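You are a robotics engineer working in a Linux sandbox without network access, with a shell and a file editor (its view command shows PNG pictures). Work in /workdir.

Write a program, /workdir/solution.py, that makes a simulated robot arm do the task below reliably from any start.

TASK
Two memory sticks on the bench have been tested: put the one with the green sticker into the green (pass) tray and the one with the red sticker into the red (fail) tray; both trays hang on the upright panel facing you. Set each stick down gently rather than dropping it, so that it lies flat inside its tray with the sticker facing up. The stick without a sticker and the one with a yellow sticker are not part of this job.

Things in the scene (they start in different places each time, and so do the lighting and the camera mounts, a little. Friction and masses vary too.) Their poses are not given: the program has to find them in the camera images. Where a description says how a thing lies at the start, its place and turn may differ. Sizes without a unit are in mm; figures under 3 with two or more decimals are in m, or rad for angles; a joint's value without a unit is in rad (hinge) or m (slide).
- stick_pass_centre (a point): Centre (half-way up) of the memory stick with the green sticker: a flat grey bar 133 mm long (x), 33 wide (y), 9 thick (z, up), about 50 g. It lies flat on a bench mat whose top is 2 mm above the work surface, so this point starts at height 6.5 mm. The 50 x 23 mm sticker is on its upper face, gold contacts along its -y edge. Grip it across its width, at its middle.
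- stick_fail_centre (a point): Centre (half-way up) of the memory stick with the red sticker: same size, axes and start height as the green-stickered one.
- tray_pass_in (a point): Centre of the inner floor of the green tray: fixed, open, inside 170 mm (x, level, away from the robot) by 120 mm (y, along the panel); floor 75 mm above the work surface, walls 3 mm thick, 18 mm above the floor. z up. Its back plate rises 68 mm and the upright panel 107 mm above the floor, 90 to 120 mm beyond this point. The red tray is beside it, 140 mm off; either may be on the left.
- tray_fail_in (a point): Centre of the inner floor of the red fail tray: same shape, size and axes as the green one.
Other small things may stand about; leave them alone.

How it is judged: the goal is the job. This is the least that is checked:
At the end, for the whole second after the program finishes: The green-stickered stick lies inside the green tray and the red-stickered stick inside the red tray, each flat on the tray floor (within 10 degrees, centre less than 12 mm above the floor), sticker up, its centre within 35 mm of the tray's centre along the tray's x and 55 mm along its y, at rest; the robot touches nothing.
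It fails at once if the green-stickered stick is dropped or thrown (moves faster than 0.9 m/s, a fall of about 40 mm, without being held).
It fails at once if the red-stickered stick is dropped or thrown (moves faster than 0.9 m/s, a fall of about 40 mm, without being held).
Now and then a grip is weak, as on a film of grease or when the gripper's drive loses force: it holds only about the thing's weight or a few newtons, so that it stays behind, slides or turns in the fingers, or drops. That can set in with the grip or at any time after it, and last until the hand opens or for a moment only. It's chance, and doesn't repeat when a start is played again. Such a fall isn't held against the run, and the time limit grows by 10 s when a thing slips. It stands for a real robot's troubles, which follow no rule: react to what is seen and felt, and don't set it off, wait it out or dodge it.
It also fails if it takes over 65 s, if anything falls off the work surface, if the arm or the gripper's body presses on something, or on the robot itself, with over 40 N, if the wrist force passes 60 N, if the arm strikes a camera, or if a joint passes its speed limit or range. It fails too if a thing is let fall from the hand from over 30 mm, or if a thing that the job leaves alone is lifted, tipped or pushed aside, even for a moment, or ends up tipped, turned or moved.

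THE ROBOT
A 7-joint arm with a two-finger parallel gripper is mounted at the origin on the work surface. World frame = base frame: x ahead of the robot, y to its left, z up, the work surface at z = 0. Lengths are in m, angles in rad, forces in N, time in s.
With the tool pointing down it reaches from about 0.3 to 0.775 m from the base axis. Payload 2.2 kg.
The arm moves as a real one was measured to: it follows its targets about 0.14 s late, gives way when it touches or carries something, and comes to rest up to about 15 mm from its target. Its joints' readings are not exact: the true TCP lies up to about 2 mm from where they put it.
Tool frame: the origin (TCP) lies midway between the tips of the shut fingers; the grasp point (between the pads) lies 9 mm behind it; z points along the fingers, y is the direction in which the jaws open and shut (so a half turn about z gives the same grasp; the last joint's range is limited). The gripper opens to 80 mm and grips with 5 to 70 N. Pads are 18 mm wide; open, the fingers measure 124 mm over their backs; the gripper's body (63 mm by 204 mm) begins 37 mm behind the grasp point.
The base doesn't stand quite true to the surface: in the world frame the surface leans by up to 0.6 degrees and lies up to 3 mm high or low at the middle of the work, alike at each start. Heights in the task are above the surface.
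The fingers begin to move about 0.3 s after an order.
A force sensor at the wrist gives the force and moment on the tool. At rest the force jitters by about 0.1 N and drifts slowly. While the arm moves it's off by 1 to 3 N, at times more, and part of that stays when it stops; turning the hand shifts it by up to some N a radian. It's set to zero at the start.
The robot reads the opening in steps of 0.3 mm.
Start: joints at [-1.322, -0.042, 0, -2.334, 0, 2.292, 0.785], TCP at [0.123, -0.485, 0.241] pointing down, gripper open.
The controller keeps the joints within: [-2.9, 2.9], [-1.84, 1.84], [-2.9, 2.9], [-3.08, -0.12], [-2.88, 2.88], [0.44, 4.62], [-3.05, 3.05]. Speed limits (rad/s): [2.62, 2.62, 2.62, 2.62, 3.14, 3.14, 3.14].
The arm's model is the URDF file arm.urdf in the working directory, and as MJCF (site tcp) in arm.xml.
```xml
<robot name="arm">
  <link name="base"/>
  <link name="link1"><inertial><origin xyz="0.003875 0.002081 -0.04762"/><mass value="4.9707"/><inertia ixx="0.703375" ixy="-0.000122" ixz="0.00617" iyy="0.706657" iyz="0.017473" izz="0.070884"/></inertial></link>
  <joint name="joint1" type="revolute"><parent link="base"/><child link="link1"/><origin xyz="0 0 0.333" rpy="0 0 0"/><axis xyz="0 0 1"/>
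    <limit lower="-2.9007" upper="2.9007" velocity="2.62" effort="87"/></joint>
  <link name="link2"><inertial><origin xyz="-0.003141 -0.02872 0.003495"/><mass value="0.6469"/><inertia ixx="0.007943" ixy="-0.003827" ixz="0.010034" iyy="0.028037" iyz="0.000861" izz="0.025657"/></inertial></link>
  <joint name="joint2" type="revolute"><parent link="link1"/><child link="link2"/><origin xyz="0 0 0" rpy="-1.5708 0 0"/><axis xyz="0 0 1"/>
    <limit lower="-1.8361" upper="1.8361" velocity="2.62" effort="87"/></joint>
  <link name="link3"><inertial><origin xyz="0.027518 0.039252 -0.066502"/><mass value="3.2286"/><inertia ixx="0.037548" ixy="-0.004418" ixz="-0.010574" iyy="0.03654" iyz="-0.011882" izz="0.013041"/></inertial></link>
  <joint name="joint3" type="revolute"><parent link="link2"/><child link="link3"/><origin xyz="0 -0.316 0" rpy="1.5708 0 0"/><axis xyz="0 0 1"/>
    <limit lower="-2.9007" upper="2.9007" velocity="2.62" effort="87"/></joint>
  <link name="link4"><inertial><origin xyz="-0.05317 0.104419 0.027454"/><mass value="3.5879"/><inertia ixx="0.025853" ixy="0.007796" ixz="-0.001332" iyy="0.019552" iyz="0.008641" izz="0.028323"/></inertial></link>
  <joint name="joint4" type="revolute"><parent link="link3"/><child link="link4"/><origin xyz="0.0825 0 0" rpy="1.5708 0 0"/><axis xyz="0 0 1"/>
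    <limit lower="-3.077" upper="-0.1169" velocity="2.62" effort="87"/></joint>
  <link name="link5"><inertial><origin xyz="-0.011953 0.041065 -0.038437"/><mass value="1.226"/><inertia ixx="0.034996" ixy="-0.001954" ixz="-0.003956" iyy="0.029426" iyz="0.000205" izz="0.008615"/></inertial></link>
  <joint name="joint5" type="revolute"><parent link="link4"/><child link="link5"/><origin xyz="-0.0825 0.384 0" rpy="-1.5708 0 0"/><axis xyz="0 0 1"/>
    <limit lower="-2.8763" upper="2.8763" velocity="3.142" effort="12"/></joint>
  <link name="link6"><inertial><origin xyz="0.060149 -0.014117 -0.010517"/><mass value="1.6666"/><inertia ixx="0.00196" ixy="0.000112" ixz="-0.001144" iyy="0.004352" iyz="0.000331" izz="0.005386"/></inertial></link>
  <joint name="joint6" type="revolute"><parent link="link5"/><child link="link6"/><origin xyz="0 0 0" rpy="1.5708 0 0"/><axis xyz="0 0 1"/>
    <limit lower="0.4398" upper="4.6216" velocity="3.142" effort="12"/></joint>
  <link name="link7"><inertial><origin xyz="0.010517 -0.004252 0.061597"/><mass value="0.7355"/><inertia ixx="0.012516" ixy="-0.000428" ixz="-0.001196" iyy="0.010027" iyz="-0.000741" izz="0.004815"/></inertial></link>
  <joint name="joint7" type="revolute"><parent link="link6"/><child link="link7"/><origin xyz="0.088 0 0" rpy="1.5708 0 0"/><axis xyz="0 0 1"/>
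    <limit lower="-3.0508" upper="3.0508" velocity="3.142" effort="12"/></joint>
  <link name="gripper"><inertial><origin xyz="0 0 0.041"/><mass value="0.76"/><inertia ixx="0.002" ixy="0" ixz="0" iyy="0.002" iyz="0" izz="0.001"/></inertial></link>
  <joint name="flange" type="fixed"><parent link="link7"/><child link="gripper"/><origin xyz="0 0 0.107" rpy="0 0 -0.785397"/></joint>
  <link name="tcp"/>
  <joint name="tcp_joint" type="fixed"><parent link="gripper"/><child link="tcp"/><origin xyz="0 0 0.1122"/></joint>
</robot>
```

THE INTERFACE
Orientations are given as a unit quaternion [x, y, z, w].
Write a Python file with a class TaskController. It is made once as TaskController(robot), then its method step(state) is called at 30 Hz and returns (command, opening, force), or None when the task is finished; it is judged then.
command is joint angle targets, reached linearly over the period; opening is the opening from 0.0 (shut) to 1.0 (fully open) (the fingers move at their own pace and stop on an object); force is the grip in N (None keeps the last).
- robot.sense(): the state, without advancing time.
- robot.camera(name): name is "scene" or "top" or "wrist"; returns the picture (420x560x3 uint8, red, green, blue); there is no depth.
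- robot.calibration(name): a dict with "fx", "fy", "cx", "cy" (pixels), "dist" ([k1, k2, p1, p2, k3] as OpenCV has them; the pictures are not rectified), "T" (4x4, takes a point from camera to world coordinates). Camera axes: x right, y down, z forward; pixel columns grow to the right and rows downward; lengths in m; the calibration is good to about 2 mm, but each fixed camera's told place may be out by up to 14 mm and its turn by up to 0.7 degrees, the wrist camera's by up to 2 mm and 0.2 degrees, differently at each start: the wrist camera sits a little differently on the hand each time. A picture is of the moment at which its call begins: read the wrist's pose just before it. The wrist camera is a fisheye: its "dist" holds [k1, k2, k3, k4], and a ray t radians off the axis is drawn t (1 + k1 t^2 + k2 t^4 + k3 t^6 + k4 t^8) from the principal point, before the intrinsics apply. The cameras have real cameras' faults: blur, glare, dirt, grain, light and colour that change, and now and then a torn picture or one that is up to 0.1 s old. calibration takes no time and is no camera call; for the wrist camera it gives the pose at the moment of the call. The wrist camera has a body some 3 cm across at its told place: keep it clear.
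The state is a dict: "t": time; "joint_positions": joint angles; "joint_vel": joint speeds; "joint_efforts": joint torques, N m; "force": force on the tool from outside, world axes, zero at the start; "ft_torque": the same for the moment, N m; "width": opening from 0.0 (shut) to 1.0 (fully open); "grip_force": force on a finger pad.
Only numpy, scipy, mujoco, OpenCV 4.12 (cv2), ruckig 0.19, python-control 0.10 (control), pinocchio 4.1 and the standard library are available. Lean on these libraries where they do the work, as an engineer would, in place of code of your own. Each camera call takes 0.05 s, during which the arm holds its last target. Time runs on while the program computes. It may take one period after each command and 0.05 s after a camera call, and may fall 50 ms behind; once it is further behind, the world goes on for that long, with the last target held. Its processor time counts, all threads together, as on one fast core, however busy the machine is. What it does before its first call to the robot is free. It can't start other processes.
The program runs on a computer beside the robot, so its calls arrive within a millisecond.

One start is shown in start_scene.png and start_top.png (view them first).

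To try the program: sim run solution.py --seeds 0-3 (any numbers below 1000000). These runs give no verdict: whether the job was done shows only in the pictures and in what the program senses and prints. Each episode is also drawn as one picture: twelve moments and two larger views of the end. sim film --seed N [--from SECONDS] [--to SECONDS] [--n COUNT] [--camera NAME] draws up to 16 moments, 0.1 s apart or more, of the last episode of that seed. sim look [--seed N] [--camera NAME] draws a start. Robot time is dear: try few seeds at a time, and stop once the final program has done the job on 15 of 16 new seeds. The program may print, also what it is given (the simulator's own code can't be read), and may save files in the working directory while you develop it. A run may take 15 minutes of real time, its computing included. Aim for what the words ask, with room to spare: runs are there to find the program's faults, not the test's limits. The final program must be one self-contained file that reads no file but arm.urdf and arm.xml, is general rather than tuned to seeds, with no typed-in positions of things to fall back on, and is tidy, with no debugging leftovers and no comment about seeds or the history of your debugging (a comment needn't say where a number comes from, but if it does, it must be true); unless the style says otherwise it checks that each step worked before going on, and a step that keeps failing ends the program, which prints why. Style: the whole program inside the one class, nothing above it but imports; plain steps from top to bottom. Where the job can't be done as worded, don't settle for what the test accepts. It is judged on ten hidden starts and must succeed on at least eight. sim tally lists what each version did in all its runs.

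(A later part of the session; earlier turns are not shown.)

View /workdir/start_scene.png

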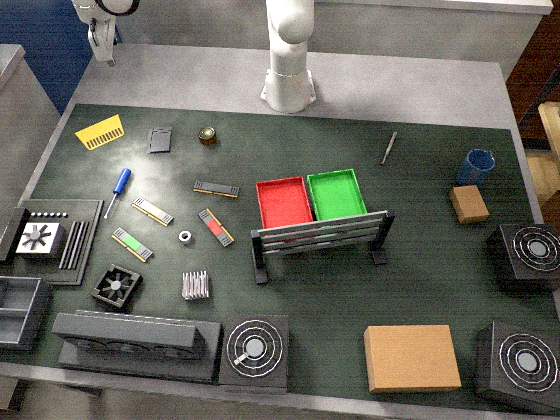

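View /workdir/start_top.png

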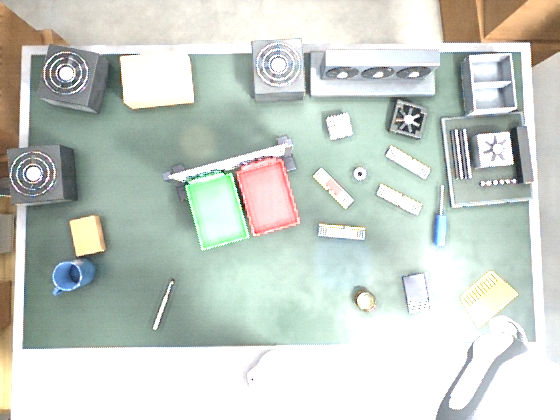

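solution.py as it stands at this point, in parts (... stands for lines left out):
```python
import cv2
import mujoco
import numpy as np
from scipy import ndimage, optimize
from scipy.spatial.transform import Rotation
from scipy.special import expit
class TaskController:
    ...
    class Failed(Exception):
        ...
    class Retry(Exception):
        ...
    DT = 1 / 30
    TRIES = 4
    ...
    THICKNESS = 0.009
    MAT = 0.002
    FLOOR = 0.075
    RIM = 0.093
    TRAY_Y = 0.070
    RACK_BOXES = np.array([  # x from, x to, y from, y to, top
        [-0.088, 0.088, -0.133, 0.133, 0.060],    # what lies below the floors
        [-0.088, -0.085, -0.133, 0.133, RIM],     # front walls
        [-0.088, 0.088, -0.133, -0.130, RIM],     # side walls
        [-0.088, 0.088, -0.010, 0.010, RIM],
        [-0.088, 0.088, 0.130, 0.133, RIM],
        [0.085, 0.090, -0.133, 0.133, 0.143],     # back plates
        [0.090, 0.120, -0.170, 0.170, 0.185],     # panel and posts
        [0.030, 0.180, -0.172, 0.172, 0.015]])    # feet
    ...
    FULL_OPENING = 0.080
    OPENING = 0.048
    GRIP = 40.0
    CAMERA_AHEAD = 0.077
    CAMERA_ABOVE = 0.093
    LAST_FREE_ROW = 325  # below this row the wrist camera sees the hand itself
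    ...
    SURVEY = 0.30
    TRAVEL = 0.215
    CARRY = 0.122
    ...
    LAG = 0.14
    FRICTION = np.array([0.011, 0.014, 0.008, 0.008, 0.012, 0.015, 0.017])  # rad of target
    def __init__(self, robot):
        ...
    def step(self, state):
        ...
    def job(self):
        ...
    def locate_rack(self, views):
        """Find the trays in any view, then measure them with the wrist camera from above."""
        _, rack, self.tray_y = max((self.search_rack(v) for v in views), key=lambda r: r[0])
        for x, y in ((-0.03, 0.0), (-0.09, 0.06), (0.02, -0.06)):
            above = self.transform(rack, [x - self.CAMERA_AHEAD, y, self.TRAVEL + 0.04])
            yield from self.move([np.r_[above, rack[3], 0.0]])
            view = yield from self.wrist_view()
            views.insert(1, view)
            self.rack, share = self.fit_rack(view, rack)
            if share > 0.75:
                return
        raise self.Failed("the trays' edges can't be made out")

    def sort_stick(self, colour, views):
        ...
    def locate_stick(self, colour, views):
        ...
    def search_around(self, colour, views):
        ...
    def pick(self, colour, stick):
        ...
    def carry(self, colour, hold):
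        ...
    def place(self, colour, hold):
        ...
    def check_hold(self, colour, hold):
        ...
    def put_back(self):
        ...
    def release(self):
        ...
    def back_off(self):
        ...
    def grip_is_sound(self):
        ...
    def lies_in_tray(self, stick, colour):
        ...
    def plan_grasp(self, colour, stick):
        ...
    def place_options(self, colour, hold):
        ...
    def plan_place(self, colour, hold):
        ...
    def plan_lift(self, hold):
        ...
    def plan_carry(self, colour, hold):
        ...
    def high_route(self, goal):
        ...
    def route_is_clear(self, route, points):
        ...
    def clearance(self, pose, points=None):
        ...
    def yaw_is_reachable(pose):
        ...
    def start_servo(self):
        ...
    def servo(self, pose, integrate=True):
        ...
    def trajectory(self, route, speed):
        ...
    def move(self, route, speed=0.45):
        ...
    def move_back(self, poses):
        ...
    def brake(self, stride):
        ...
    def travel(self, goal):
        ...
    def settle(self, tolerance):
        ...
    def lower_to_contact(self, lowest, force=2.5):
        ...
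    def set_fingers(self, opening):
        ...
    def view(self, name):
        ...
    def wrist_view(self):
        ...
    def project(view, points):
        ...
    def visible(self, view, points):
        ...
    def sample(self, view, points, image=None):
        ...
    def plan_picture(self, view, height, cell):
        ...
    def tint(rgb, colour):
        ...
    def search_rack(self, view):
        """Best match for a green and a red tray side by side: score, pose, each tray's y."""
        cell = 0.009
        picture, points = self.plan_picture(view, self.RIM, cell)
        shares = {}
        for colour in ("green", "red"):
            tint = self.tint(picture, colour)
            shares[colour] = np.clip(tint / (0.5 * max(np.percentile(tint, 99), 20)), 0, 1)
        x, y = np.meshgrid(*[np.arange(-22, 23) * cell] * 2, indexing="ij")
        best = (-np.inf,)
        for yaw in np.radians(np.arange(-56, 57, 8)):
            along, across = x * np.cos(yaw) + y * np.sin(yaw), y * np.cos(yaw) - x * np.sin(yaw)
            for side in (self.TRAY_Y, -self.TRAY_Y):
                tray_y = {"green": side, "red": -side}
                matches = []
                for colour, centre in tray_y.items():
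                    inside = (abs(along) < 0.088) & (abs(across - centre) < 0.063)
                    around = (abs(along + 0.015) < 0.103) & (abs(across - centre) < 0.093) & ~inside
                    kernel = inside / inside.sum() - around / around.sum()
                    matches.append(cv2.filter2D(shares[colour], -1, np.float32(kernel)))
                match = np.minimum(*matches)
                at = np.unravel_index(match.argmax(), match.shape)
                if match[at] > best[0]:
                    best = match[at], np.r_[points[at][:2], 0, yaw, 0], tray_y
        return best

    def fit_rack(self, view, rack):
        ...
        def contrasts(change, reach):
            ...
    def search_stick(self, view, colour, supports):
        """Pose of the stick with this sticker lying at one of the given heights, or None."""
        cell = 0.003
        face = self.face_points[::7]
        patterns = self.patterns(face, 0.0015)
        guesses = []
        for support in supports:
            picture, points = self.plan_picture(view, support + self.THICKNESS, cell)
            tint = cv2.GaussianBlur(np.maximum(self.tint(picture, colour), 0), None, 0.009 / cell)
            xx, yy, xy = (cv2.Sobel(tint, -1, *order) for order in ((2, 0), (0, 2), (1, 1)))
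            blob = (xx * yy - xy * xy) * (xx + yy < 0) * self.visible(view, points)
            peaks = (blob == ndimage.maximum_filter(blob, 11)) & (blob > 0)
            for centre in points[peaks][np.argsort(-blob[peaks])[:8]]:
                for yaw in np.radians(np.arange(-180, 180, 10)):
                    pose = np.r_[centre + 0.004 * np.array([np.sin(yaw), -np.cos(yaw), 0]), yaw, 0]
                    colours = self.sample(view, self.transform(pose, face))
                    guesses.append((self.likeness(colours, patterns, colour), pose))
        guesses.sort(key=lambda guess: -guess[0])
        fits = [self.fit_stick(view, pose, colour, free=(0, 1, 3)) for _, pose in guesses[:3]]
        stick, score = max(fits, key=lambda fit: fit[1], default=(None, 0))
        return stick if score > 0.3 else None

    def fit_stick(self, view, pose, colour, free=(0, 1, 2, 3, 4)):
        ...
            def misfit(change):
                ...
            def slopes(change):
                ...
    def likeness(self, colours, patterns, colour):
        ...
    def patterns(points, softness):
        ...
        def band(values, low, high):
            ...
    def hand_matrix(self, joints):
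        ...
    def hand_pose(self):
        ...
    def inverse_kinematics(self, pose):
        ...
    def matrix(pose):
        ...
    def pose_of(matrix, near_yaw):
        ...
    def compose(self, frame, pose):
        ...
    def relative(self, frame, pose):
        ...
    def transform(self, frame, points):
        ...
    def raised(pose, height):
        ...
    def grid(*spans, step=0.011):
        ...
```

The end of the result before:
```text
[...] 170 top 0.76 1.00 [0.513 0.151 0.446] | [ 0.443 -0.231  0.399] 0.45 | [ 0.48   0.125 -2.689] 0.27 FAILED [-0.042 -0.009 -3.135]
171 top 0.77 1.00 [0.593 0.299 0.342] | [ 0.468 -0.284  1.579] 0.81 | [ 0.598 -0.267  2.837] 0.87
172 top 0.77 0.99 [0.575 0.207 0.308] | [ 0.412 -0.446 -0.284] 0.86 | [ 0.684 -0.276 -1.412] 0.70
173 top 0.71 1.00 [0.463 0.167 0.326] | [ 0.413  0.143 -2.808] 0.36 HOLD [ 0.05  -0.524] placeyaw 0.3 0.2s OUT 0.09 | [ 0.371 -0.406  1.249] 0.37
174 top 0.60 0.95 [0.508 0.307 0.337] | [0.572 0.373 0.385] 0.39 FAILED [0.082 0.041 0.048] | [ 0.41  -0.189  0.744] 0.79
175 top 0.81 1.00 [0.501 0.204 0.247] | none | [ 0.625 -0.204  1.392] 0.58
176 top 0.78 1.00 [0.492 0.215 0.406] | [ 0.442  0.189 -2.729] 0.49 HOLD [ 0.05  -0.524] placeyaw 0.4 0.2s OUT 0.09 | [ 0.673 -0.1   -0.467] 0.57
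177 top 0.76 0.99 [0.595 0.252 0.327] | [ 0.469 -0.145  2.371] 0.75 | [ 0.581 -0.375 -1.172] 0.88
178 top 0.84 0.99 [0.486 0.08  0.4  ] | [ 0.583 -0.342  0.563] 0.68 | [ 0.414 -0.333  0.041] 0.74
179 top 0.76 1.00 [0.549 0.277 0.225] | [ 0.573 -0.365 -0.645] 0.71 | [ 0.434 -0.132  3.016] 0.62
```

```bash
cd /workdir; python3 - <<'E'
s=open('solution.py').read()
s=s.replace("return stick if score > 0.3 else None","return stick if score > 0.62 else None")
s=s.replace('''        _, rack, self.tray_y = max((self.search_rack(v) for v in views), key=lambda r: r[0])
''','''        matches = []
        for view in views:
            matches.append(self.search_rack(view))
            if matches[-1][0] > 0.6:
                break
        _, rack, self.tray_y = max(matches, key=lambda match: match[0])
''')
open('solution.py','w').write(s)
E
cat > wrap.txt <<'E'

import pickle,time as _t
Base=TaskController
class TaskController(Base):
    def __init__(s,r):
        super().__init__(r); s.log=[]; s.views=[]; s.fits=[]; np.set_printoptions(precision=4,suppress=True,linewidth=200)
    def step(s,st):
        try: o=super().step(st)
        except Exception:
            import traceback; print(traceback.format_exc()); o=None
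        if o is None: pickle.dump((s.log,s.views,s.fits),open(f'data/run_{int(_t.time()*1000)}.pkl','wb'))
        else: s.log.append((st,o,s.pose.copy(),s.hand_pose(),s.offset.copy()))
        return o
    def view(s,n):
        v=super().view(n); s.views.append(dict(v,t=s.state['t'],image=v['image'].astype('u1'))); return v
    def fit_stick(s,v,p,c,free=(0,1,2,3,4)):
        r=super().fit_stick(v,p,c,free)
        if not getattr(s,'ins',0): print(f"{s.state['t']:.1f} fit {c} {p} -> {r[0]} {r[1]:.2f}"); s.fits.append((dict(v,image=v['image'].astype('u1')),p,r))
        return r
    def search_stick(s,v,c,su):
        s.ins=1; r=super().search_stick(v,c,su); s.ins=0; print(f"{s.state['t']:.1f} search {c} {v['name']} {r}"); return r
    def fit_rack(s,v,r):
        o=super().fit_rack(v,r); print(f"{s.state['t']:.1f} rack {r} {o} {s.tray_y}"); return o
    def lower_to_contact(s,lo,force=2.5):
        o=yield from super().lower_to_contact(lo,force); print(f"{s.state['t']:.1f} contact {o} low {lo:.4f} at {s.hand_pose()} err {s.hand_pose()-s.pose}"); return o
    def set_fingers(s,op):
        yield from super().set_fingers(op); print(f"{s.state['t']:.1f} fingers {s.state['width']*80:.1f} {s.state['grip_force']:.1f} F {s.state['force']}")
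E
cat > dev.sh <<'E'
cat solution.py wrap.txt > dev.py; sim run dev.py --seeds $1
E
cat > plot.py <<'E'
import pickle,glob,sys,numpy as np,matplotlib; matplotlib.use('Agg'); import matplotlib.pyplot as plt
log,views,fits=pickle.load(open(sorted(glob.glob('data/run*'))[int(sys.argv[1])],'rb'))
t=np.array([l[0]['t'] for l in log]); P=np.array([l[2] for l in log]); H=np.array([l[3] for l in log])
Pd=np.array([np.interp(t-.14-1/30,t,P[:,j]) for j in range(5)]).T
f,a=plt.subplots(6,1,figsize=(19,14),sharex=True)
a[0].plot(t,H[:,:3]); a[1].plot(t,(H-Pd)[:,:3]*1000); a[1].set_ylim(-10,10); a[2].plot(t,np.degrees((H-Pd)[:,3:])); a[3].plot(t,[l[0]['force'] for l in log])
a[4].plot(t,[(l[0]['width']*80,l[0]['grip_force']) for l in log]); a[5].plot(t,[l[4] for l in log]); a[5].legend(range(1,8))
for x in a: x.grid()
if len(sys.argv)>2: a[0].set_xlim(float(sys.argv[2]),float(sys.argv[3]))
plt.tight_layout(); plt.savefig('p.png')
import cv2
ims=[cv2.putText(v['image'][...,::-1].copy(),'%.1f'%v['t'],(5,410),0,1,(0,0,255),2) for v in views if v['name']=='wrist'][:16]
while len(ims)%4: ims.append(ims[0]*0)
cv2.imwrite('m.png',cv2.resize(np.vstack([np.hstack(ims[i:i+4]) for i in range(0,len(ims),4)]),None,fx=.85,fy=.85))
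E
sh dev.sh 1; python3 plot.py -1
```

```text
seed 1: ran (36.19 s, 0.36 s of it while the program computed)
  peaks (forces smoothed over 0.04 s; joint_speed as a share of its limit): {'wrist_N': 10.4, 'joint_speed': 0.72}
  printed:
    4.7 rack [0.488  0.309  0.     0.4189 0.    ] (array([0.4859, 0.314 , 0.    , 0.433 , 0.    ]), np.float64(1.0)) {'green': -0.07, 'red': 0.07}
    4.7 search green wrist [ 0.4501 -0.0604  0.011   0.3607  0.    ]
    8.3 fit green [ 0.4501 -0.0604  0.011   0.3607  0.    ] -> [ 0.4515 -0.0648  0.0094  0.3641 -0.0045] 0.96
    11.6 contact True low -0.0056 at [ 0.449  -0.0647 -0.0008  3.5064  0.0067] err [-0.0026  0.0001  0.      0.0007  0.0067]
    12.2 fingers 32.3 40.0 F [-4.3943  1.7565  1.9926]
    13.4 fit green [-0.0024  0.001   0.0101 -3.1423  0.0067] -> [-0.0022  0.0023  0.0099 -3.156   0.0102] 0.82
    15.8 fit green [-0.0022  0.0023  0.0099 -3.156   0.0102] -> [-0.003   0.0017  0.0091 -3.1215 -0.0334] 0.89
    17.7 contact True low 0.0630 at [ 0.5128  0.2507  0.0777  3.5511 -0.0293] err [ 0.0012  0.0001  0.     -0.0033  0.004 ]
    18.4 fingers 48.0 0.0 F [-3.785   0.3325  0.2532]
    19.5 fit green [ 0.5165  0.2505  0.0868  0.4297 -0.004 ] -> [ 0.5186  0.2515  0.0822  0.4213 -0.0393] 0.96
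    The green stick lies in its tray at 19.5 s.
    19.5 search red wrist [ 0.482  -0.3488  0.011  -0.4417  0.    ]
    22.8 fit red [ 0.482  -0.3488  0.011  -0.4417  0.    ] -> [ 0.4831 -0.3576  0.0094 -0.4463  0.0009] 0.95
    26.1 contact True low -0.0056 at [ 0.4799 -0.3555 -0.0017  2.6965  0.0008] err [-0.0031  0.0021  0.      0.0012  0.0008]
    26.7 fingers 32.3 40.0 F [-4.8008  2.5703  0.0432]
    27.9 fit red [-0.0037  0.0005  0.0112 -3.1428  0.0008] -> [ 0.0011  0.0022  0.0076 -3.1607  0.0733] 0.92
    31.2 fit red [ 0.0011  0.0022  0.0076 -3.1607  0.0733] -> [ 0.0002  0.0029  0.0065 -3.15    0.0558] 0.84
    33.0 contact True low 0.0655 at [0.454  0.3801 0.0769 3.5739 0.0546] err [-0.0018 -0.0002  0.     -0.009  -0.0012]
    33.7 fingers 48.0 0.0 F [-4.0204  0.1459 -0.0094]
    34.7 fit red [0.4547 0.3773 0.0834 0.4239 0.0012] -> [ 0.4606  0.3816  0.0818  0.4466 -0.052 ] 0.93
    The red stick lies in its tray at 34.7 s.
    Done at 34.7 s.
seed 1 drawn, picture: /workdir/pics/film_3_1.png
1 run
```

View /workdir/m.png

View /workdir/p.png

View /workdir/pics/film_3_1.png

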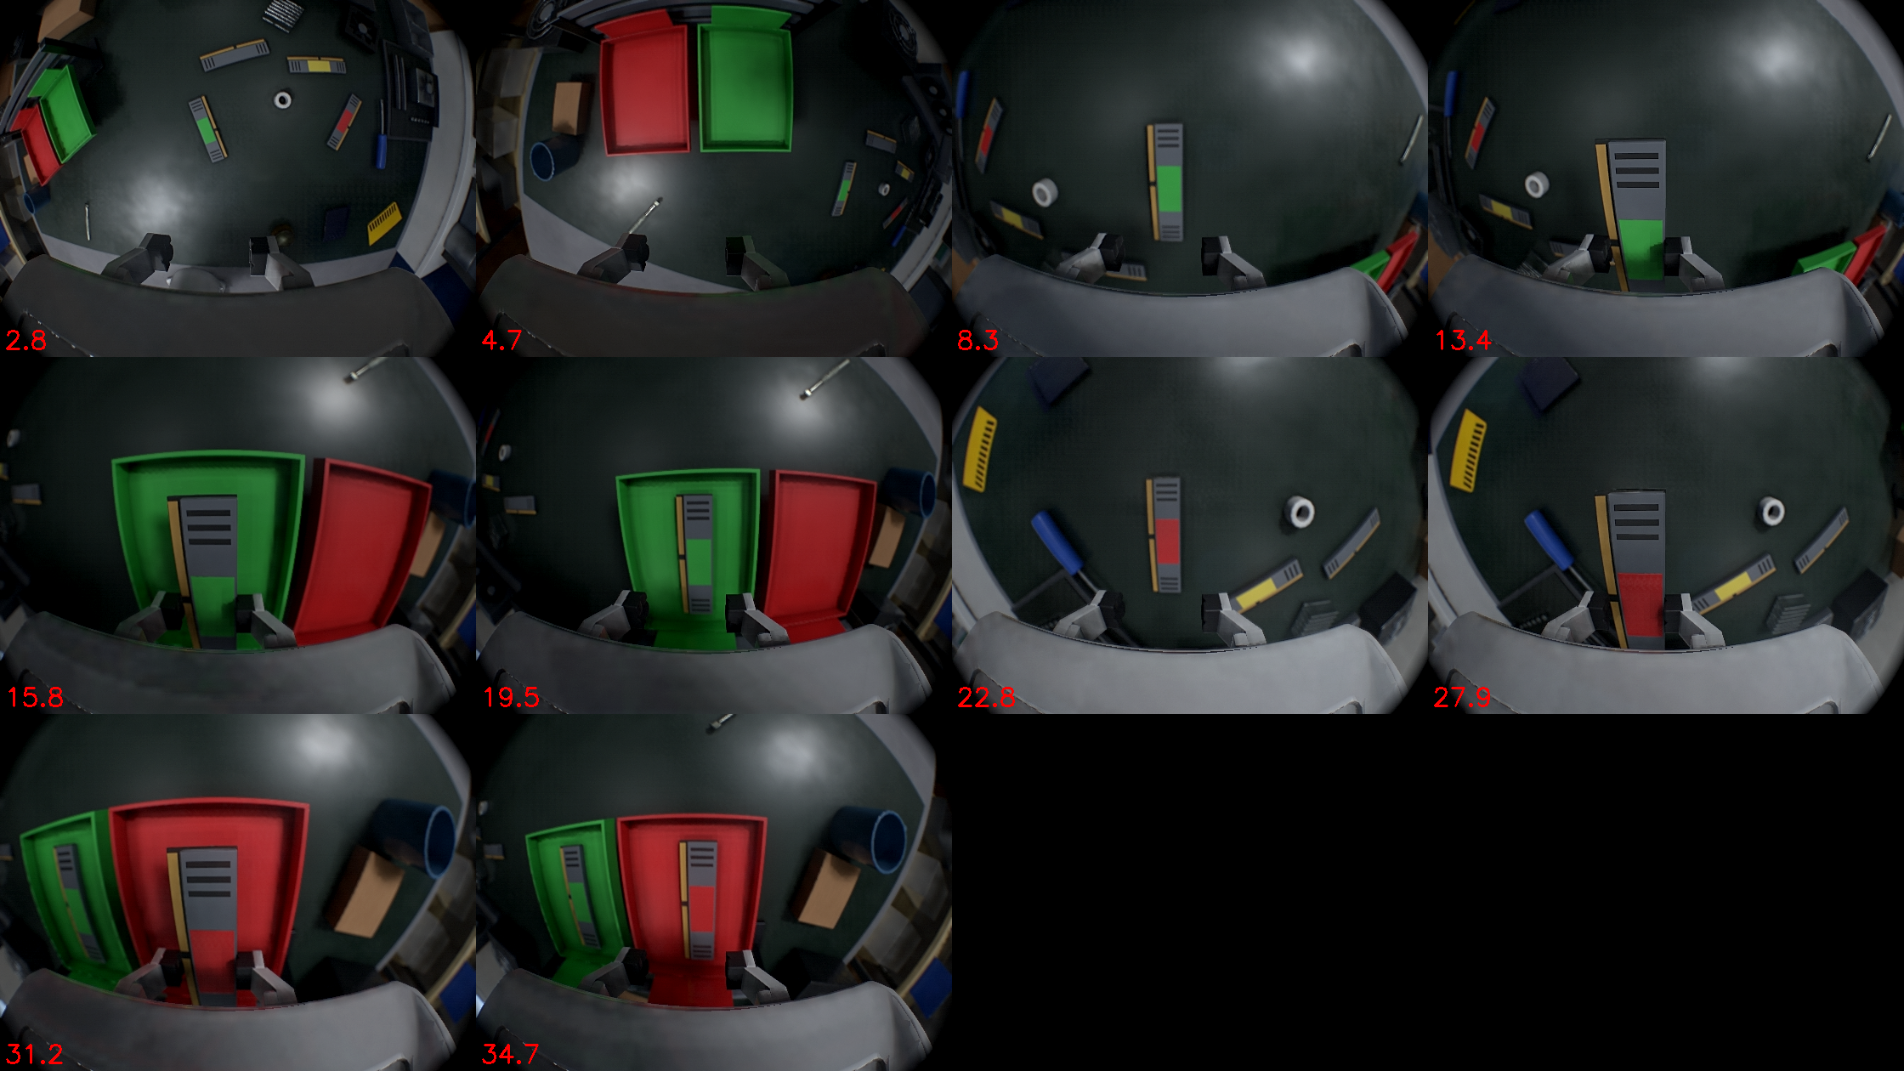

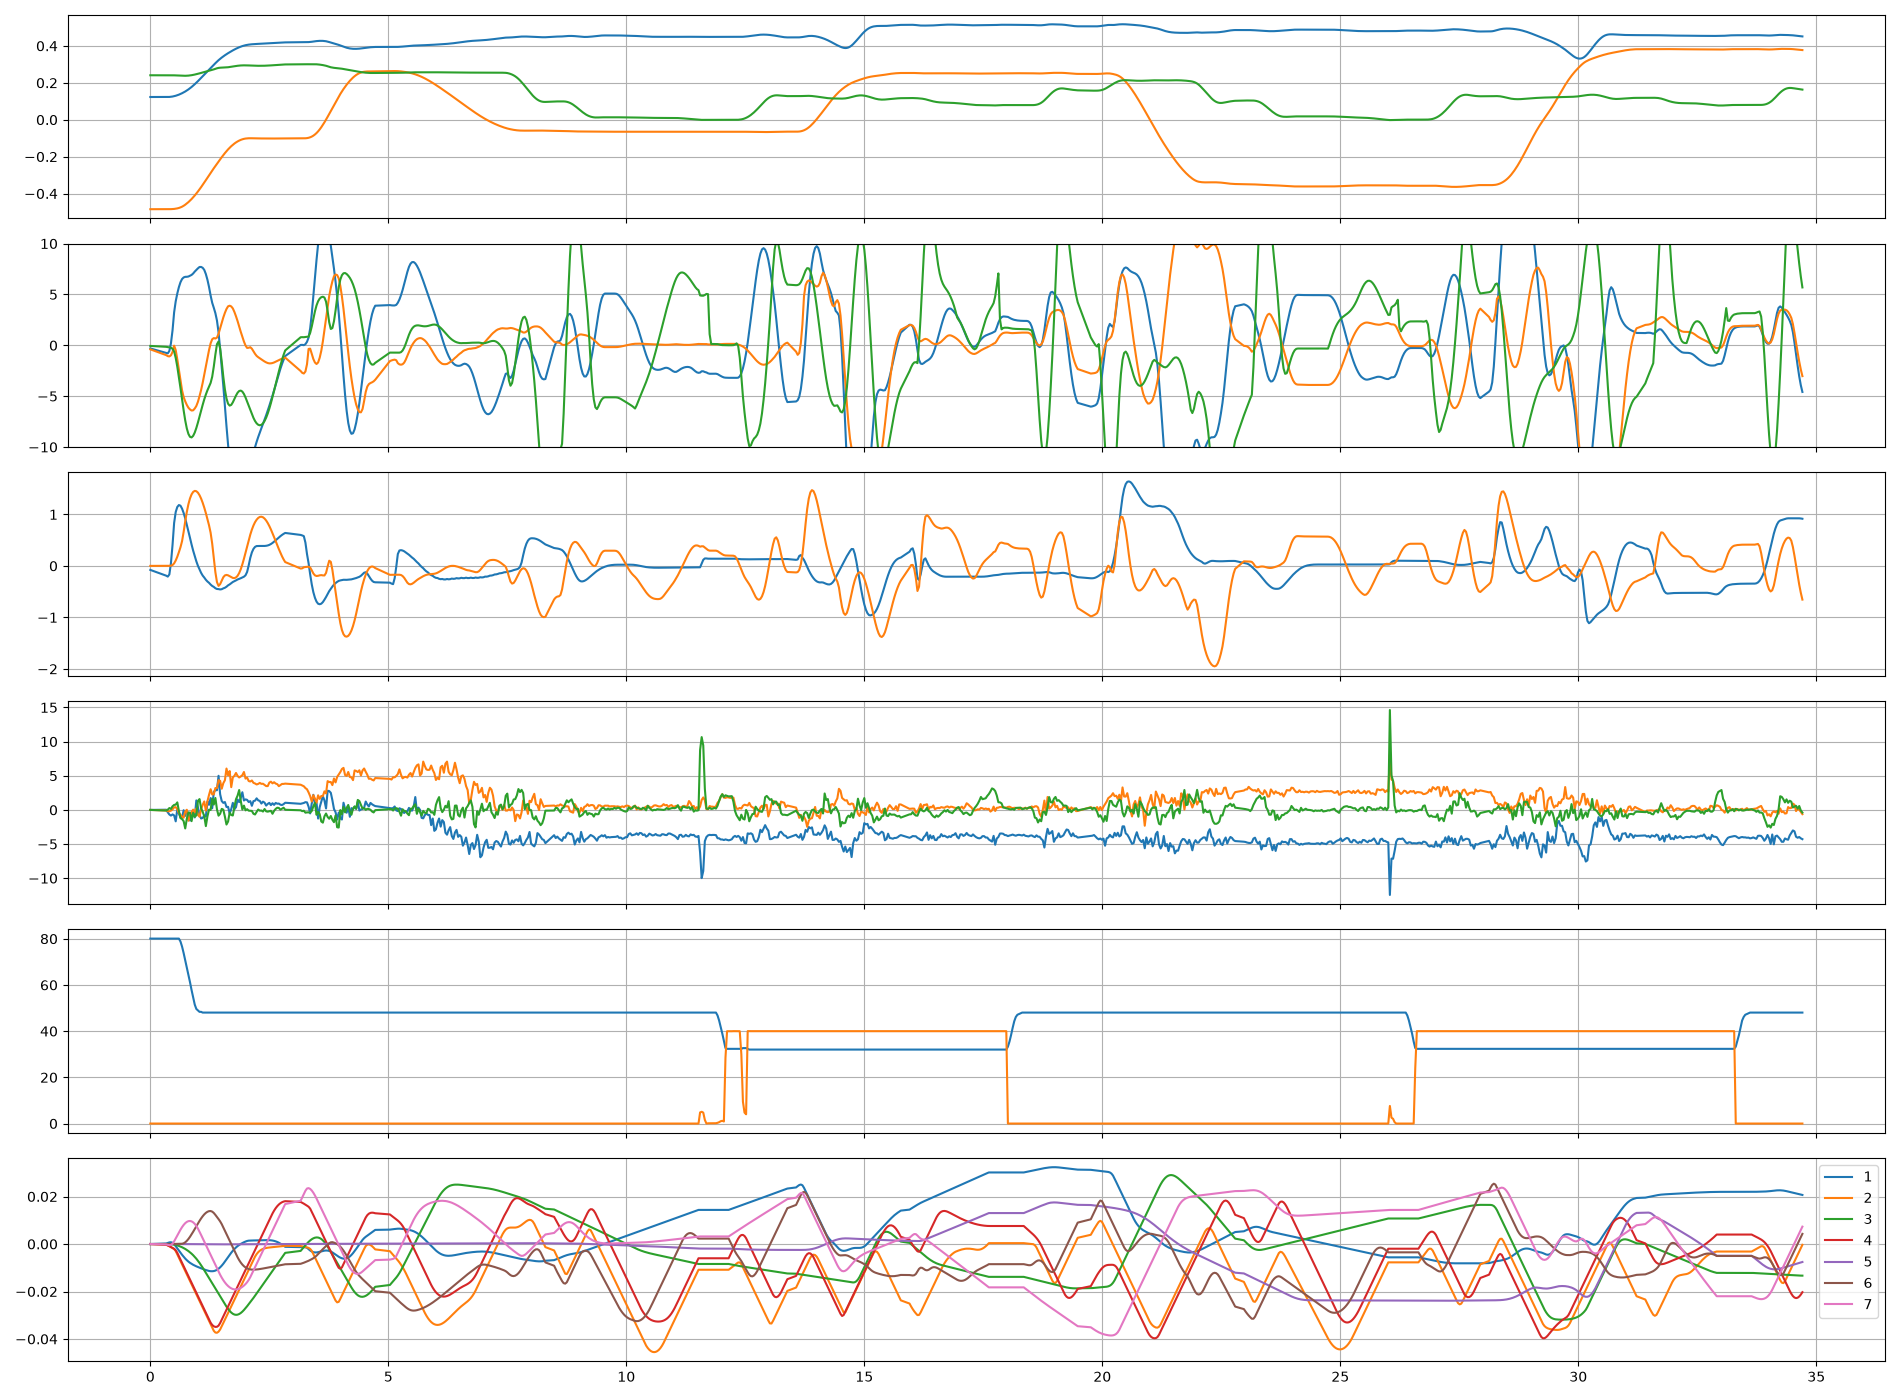

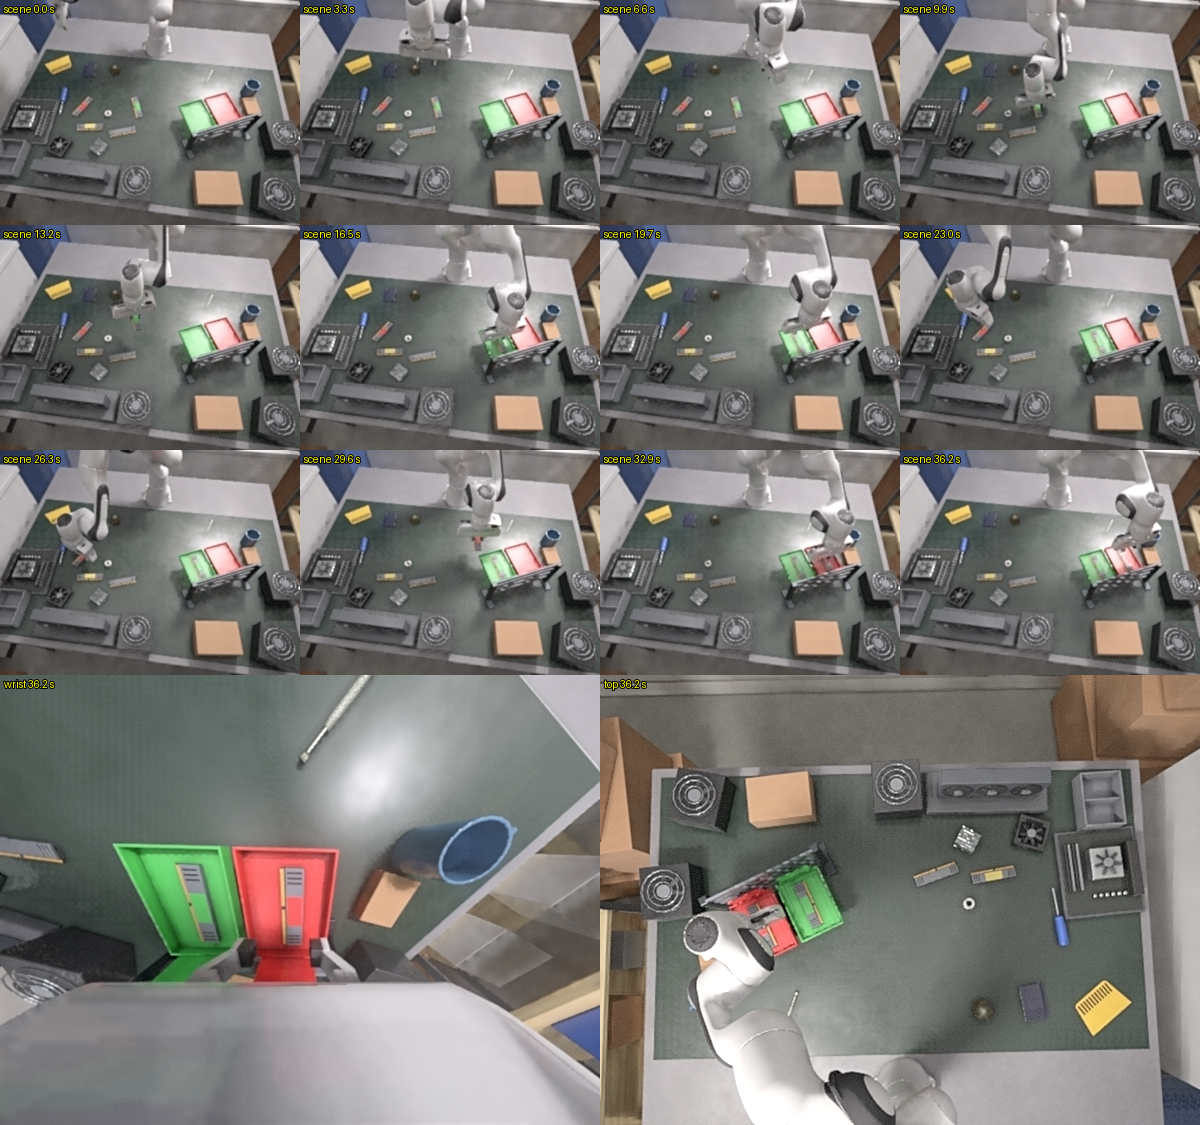

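```bash
cd /workdir; cat > ident.py <<'E'
import pickle,glob,numpy as np,mujoco
from scipy.signal import savgol_filter
np.set_printoptions(precision=2,suppress=True,linewidth=200)
log,_,_=pickle.load(open(sorted(glob.glob('data/run*'))[0],'rb'))
m=mujoco.MjModel.from_xml_path('arm.xml');d=mujoco.MjData(m)
t=np.array([l[0]['t'] for l in log]);q=np.array([l[0]['joint_positions'] for l in log]);v=np.array([l[0]['joint_vel'] for l in log]);tau=np.array([l[0]['joint_efforts'] for l in log]);c=np.array([l[1][0] for l in log])
a=np.gradient(v,t,axis=0)
G=[];J=[];M=[]
for i in range(len(t)):
    d.qpos[:]=q[i];d.qvel[:]=v[i];mujoco.mj_forward(m,d);G.append(d.qfrc_bias.copy());j=np.zeros((6,7));mujoco.mj_jacSite(m,d,j[:3],j[3:],0);J.append(j);mm=np.zeros((7,7));mujoco.mj_fullM(m,mm,d.qM) if hasattr(d,'qM') else mujoco.mj_fullM(m,d,mm);M.append(mm)
G,J,M=map(np.array,(G,J,M))
ok=np.convolve(np.r_[0,np.diff(t)>.04],np.ones(7),'same')==0
import matplotlib; matplotlib.use('Agg'); import matplotlib.pyplot as plt
f,ax=plt.subplots(7,2,figsize=(19,16))
Ma=np.einsum('nij,nj->ni',M,a)
for j in range(7):
    ax[j,0].plot(t,(tau-G)[:,j],t,Ma[:,j]); ax[j,0].twinx().plot(t,(np.roll(c,1,0)-q)[:,j],'g');ax[j,0].set_xlim(5,18)
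    ax[j,1].plot(v[ok,j],(tau-G-Ma)[ok,j],'.')
plt.tight_layout();plt.savefig('p.png')
for dl in (0,.01,.02,.033,.05,.07):
    e=np.array([np.interp(t-dl-1/30,t,c[:,j]) for j in range(7)]).T-q
    cols=[]
    for x in (e,-v):
        cols+= [x*np.eye(7)[j] for j in range(7)]
        for sl in (slice(0,3),slice(3,6)): cols.append(np.einsum('nki,nkj,nj->ni',J[:,sl],J[:,sl],x))
    cols+=[np.ones_like(e)*np.eye(7)[j] for j in range(7)]
    A=np.stack([x[ok].ravel() for x in cols],1);y=(tau-G)[ok].ravel()
    w=np.linalg.lstsq(A,y,rcond=None)[0];print(dl,w,(y-A@w).reshape(-1,7).std(0))
E
python3 ident.py
cat > tmpl.py <<'E'
import pickle,glob,numpy as np,cv2,sys
from solution import TaskController as TC
c=TC(None);out=[]
log,_,fits=pickle.load(open(sorted(glob.glob('data/run*'))[int(sys.argv[1])],'rb'))
U,V=np.meshgrid(np.arange(-.075,.075,.0002),np.arange(.025,-.025,-.0002))
for v,p,(r,s) in fits[:10]:
    P=c.transform(r,np.dstack([U,V,0*U]))
    o=cv2.remap(v['image'],*np.float32(c.project(v,P)),cv2.INTER_CUBIC).astype('f4'); o=np.clip(o*220/np.percentile(o,98),0,255)
    pat=c.patterns(np.dstack([U,V]).reshape(-1,2),.0001).reshape(*U.shape,-1)[...,1:]
    e=cv2.Canny((pat@[60,120,180,240][:pat.shape[2]]).clip(0,255).astype('u1'),20,40)>0; o[e]=(0,200,255); out.append(o)
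cv2.imwrite('m.png',np.vstack([np.hstack(out[i:i+2]) for i in range(0,len(out)-1,2)])[...,::-1].astype('u1'))
E
python3 tmpl.py 0
```

View /workdir/m.png

View /workdir/p.png

```text
Traceback (most recent call last):
  File "/workdir/ident.py", line 10, in <module>
    d.qpos[:]=q[i];d.qvel[:]=v[i];mujoco.mj_forward(m,d);G.append(d.qfrc_bias.copy());j=np.zeros((6,7));mujoco.mj_jacSite(m,d,j[:3],j[3:],0);J.append(j);mm=np.zeros((7,7));mujoco.mj_fullM(m,mm,d.qM) if hasattr(d,'qM') else mujoco.mj_fullM(m,d,mm);M.append(mm)
                                                                                                                                                                            ~~~~~~~~~~~~~~~^^^^^^^^^^^
TypeError: mj_fullM(): incompatible function arguments. The following argument types are supported:
    1. (m: mujoco._structs.MjModel, d: mujoco._structs.MjData, dst: typing.Annotated[numpy.typing.NDArray[numpy.float64], "[m, n]", "flags.writeable", "flags.c_contiguous"]) -> None

Invoked with: <mujoco._structs.MjModel object at 0x7f85f16b2570>, array([[0., 0., 0., 0., 0., 0., 0.],
       [0., 0., 0., 0., 0., 0., 0.],
       [0., 0., 0., 0., 0., 0., 0.],
       [0., 0., 0., 0., 0., 0., 0.],
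       [0., 0., 0., 0., 0., 0., 0.],
       [0., 0., 0., 0., 0., 0., 0.],
       [0., 0., 0., 0., 0., 0., 0.]]), array([ 1.5 ,  2.07, -0.02,  1.36, -0.02,  1.16,  1.23, -0.01, -0.84, -0.01,  0.06,  0.02, -0.03, -0.01, -0.03,  0.11, -0.  ,  0.17,  0.  , -0.13,  0.  ,  0.04, -0.  ,  0.  , -0.  , -0.01,  0.  ,
       -0.01])
```

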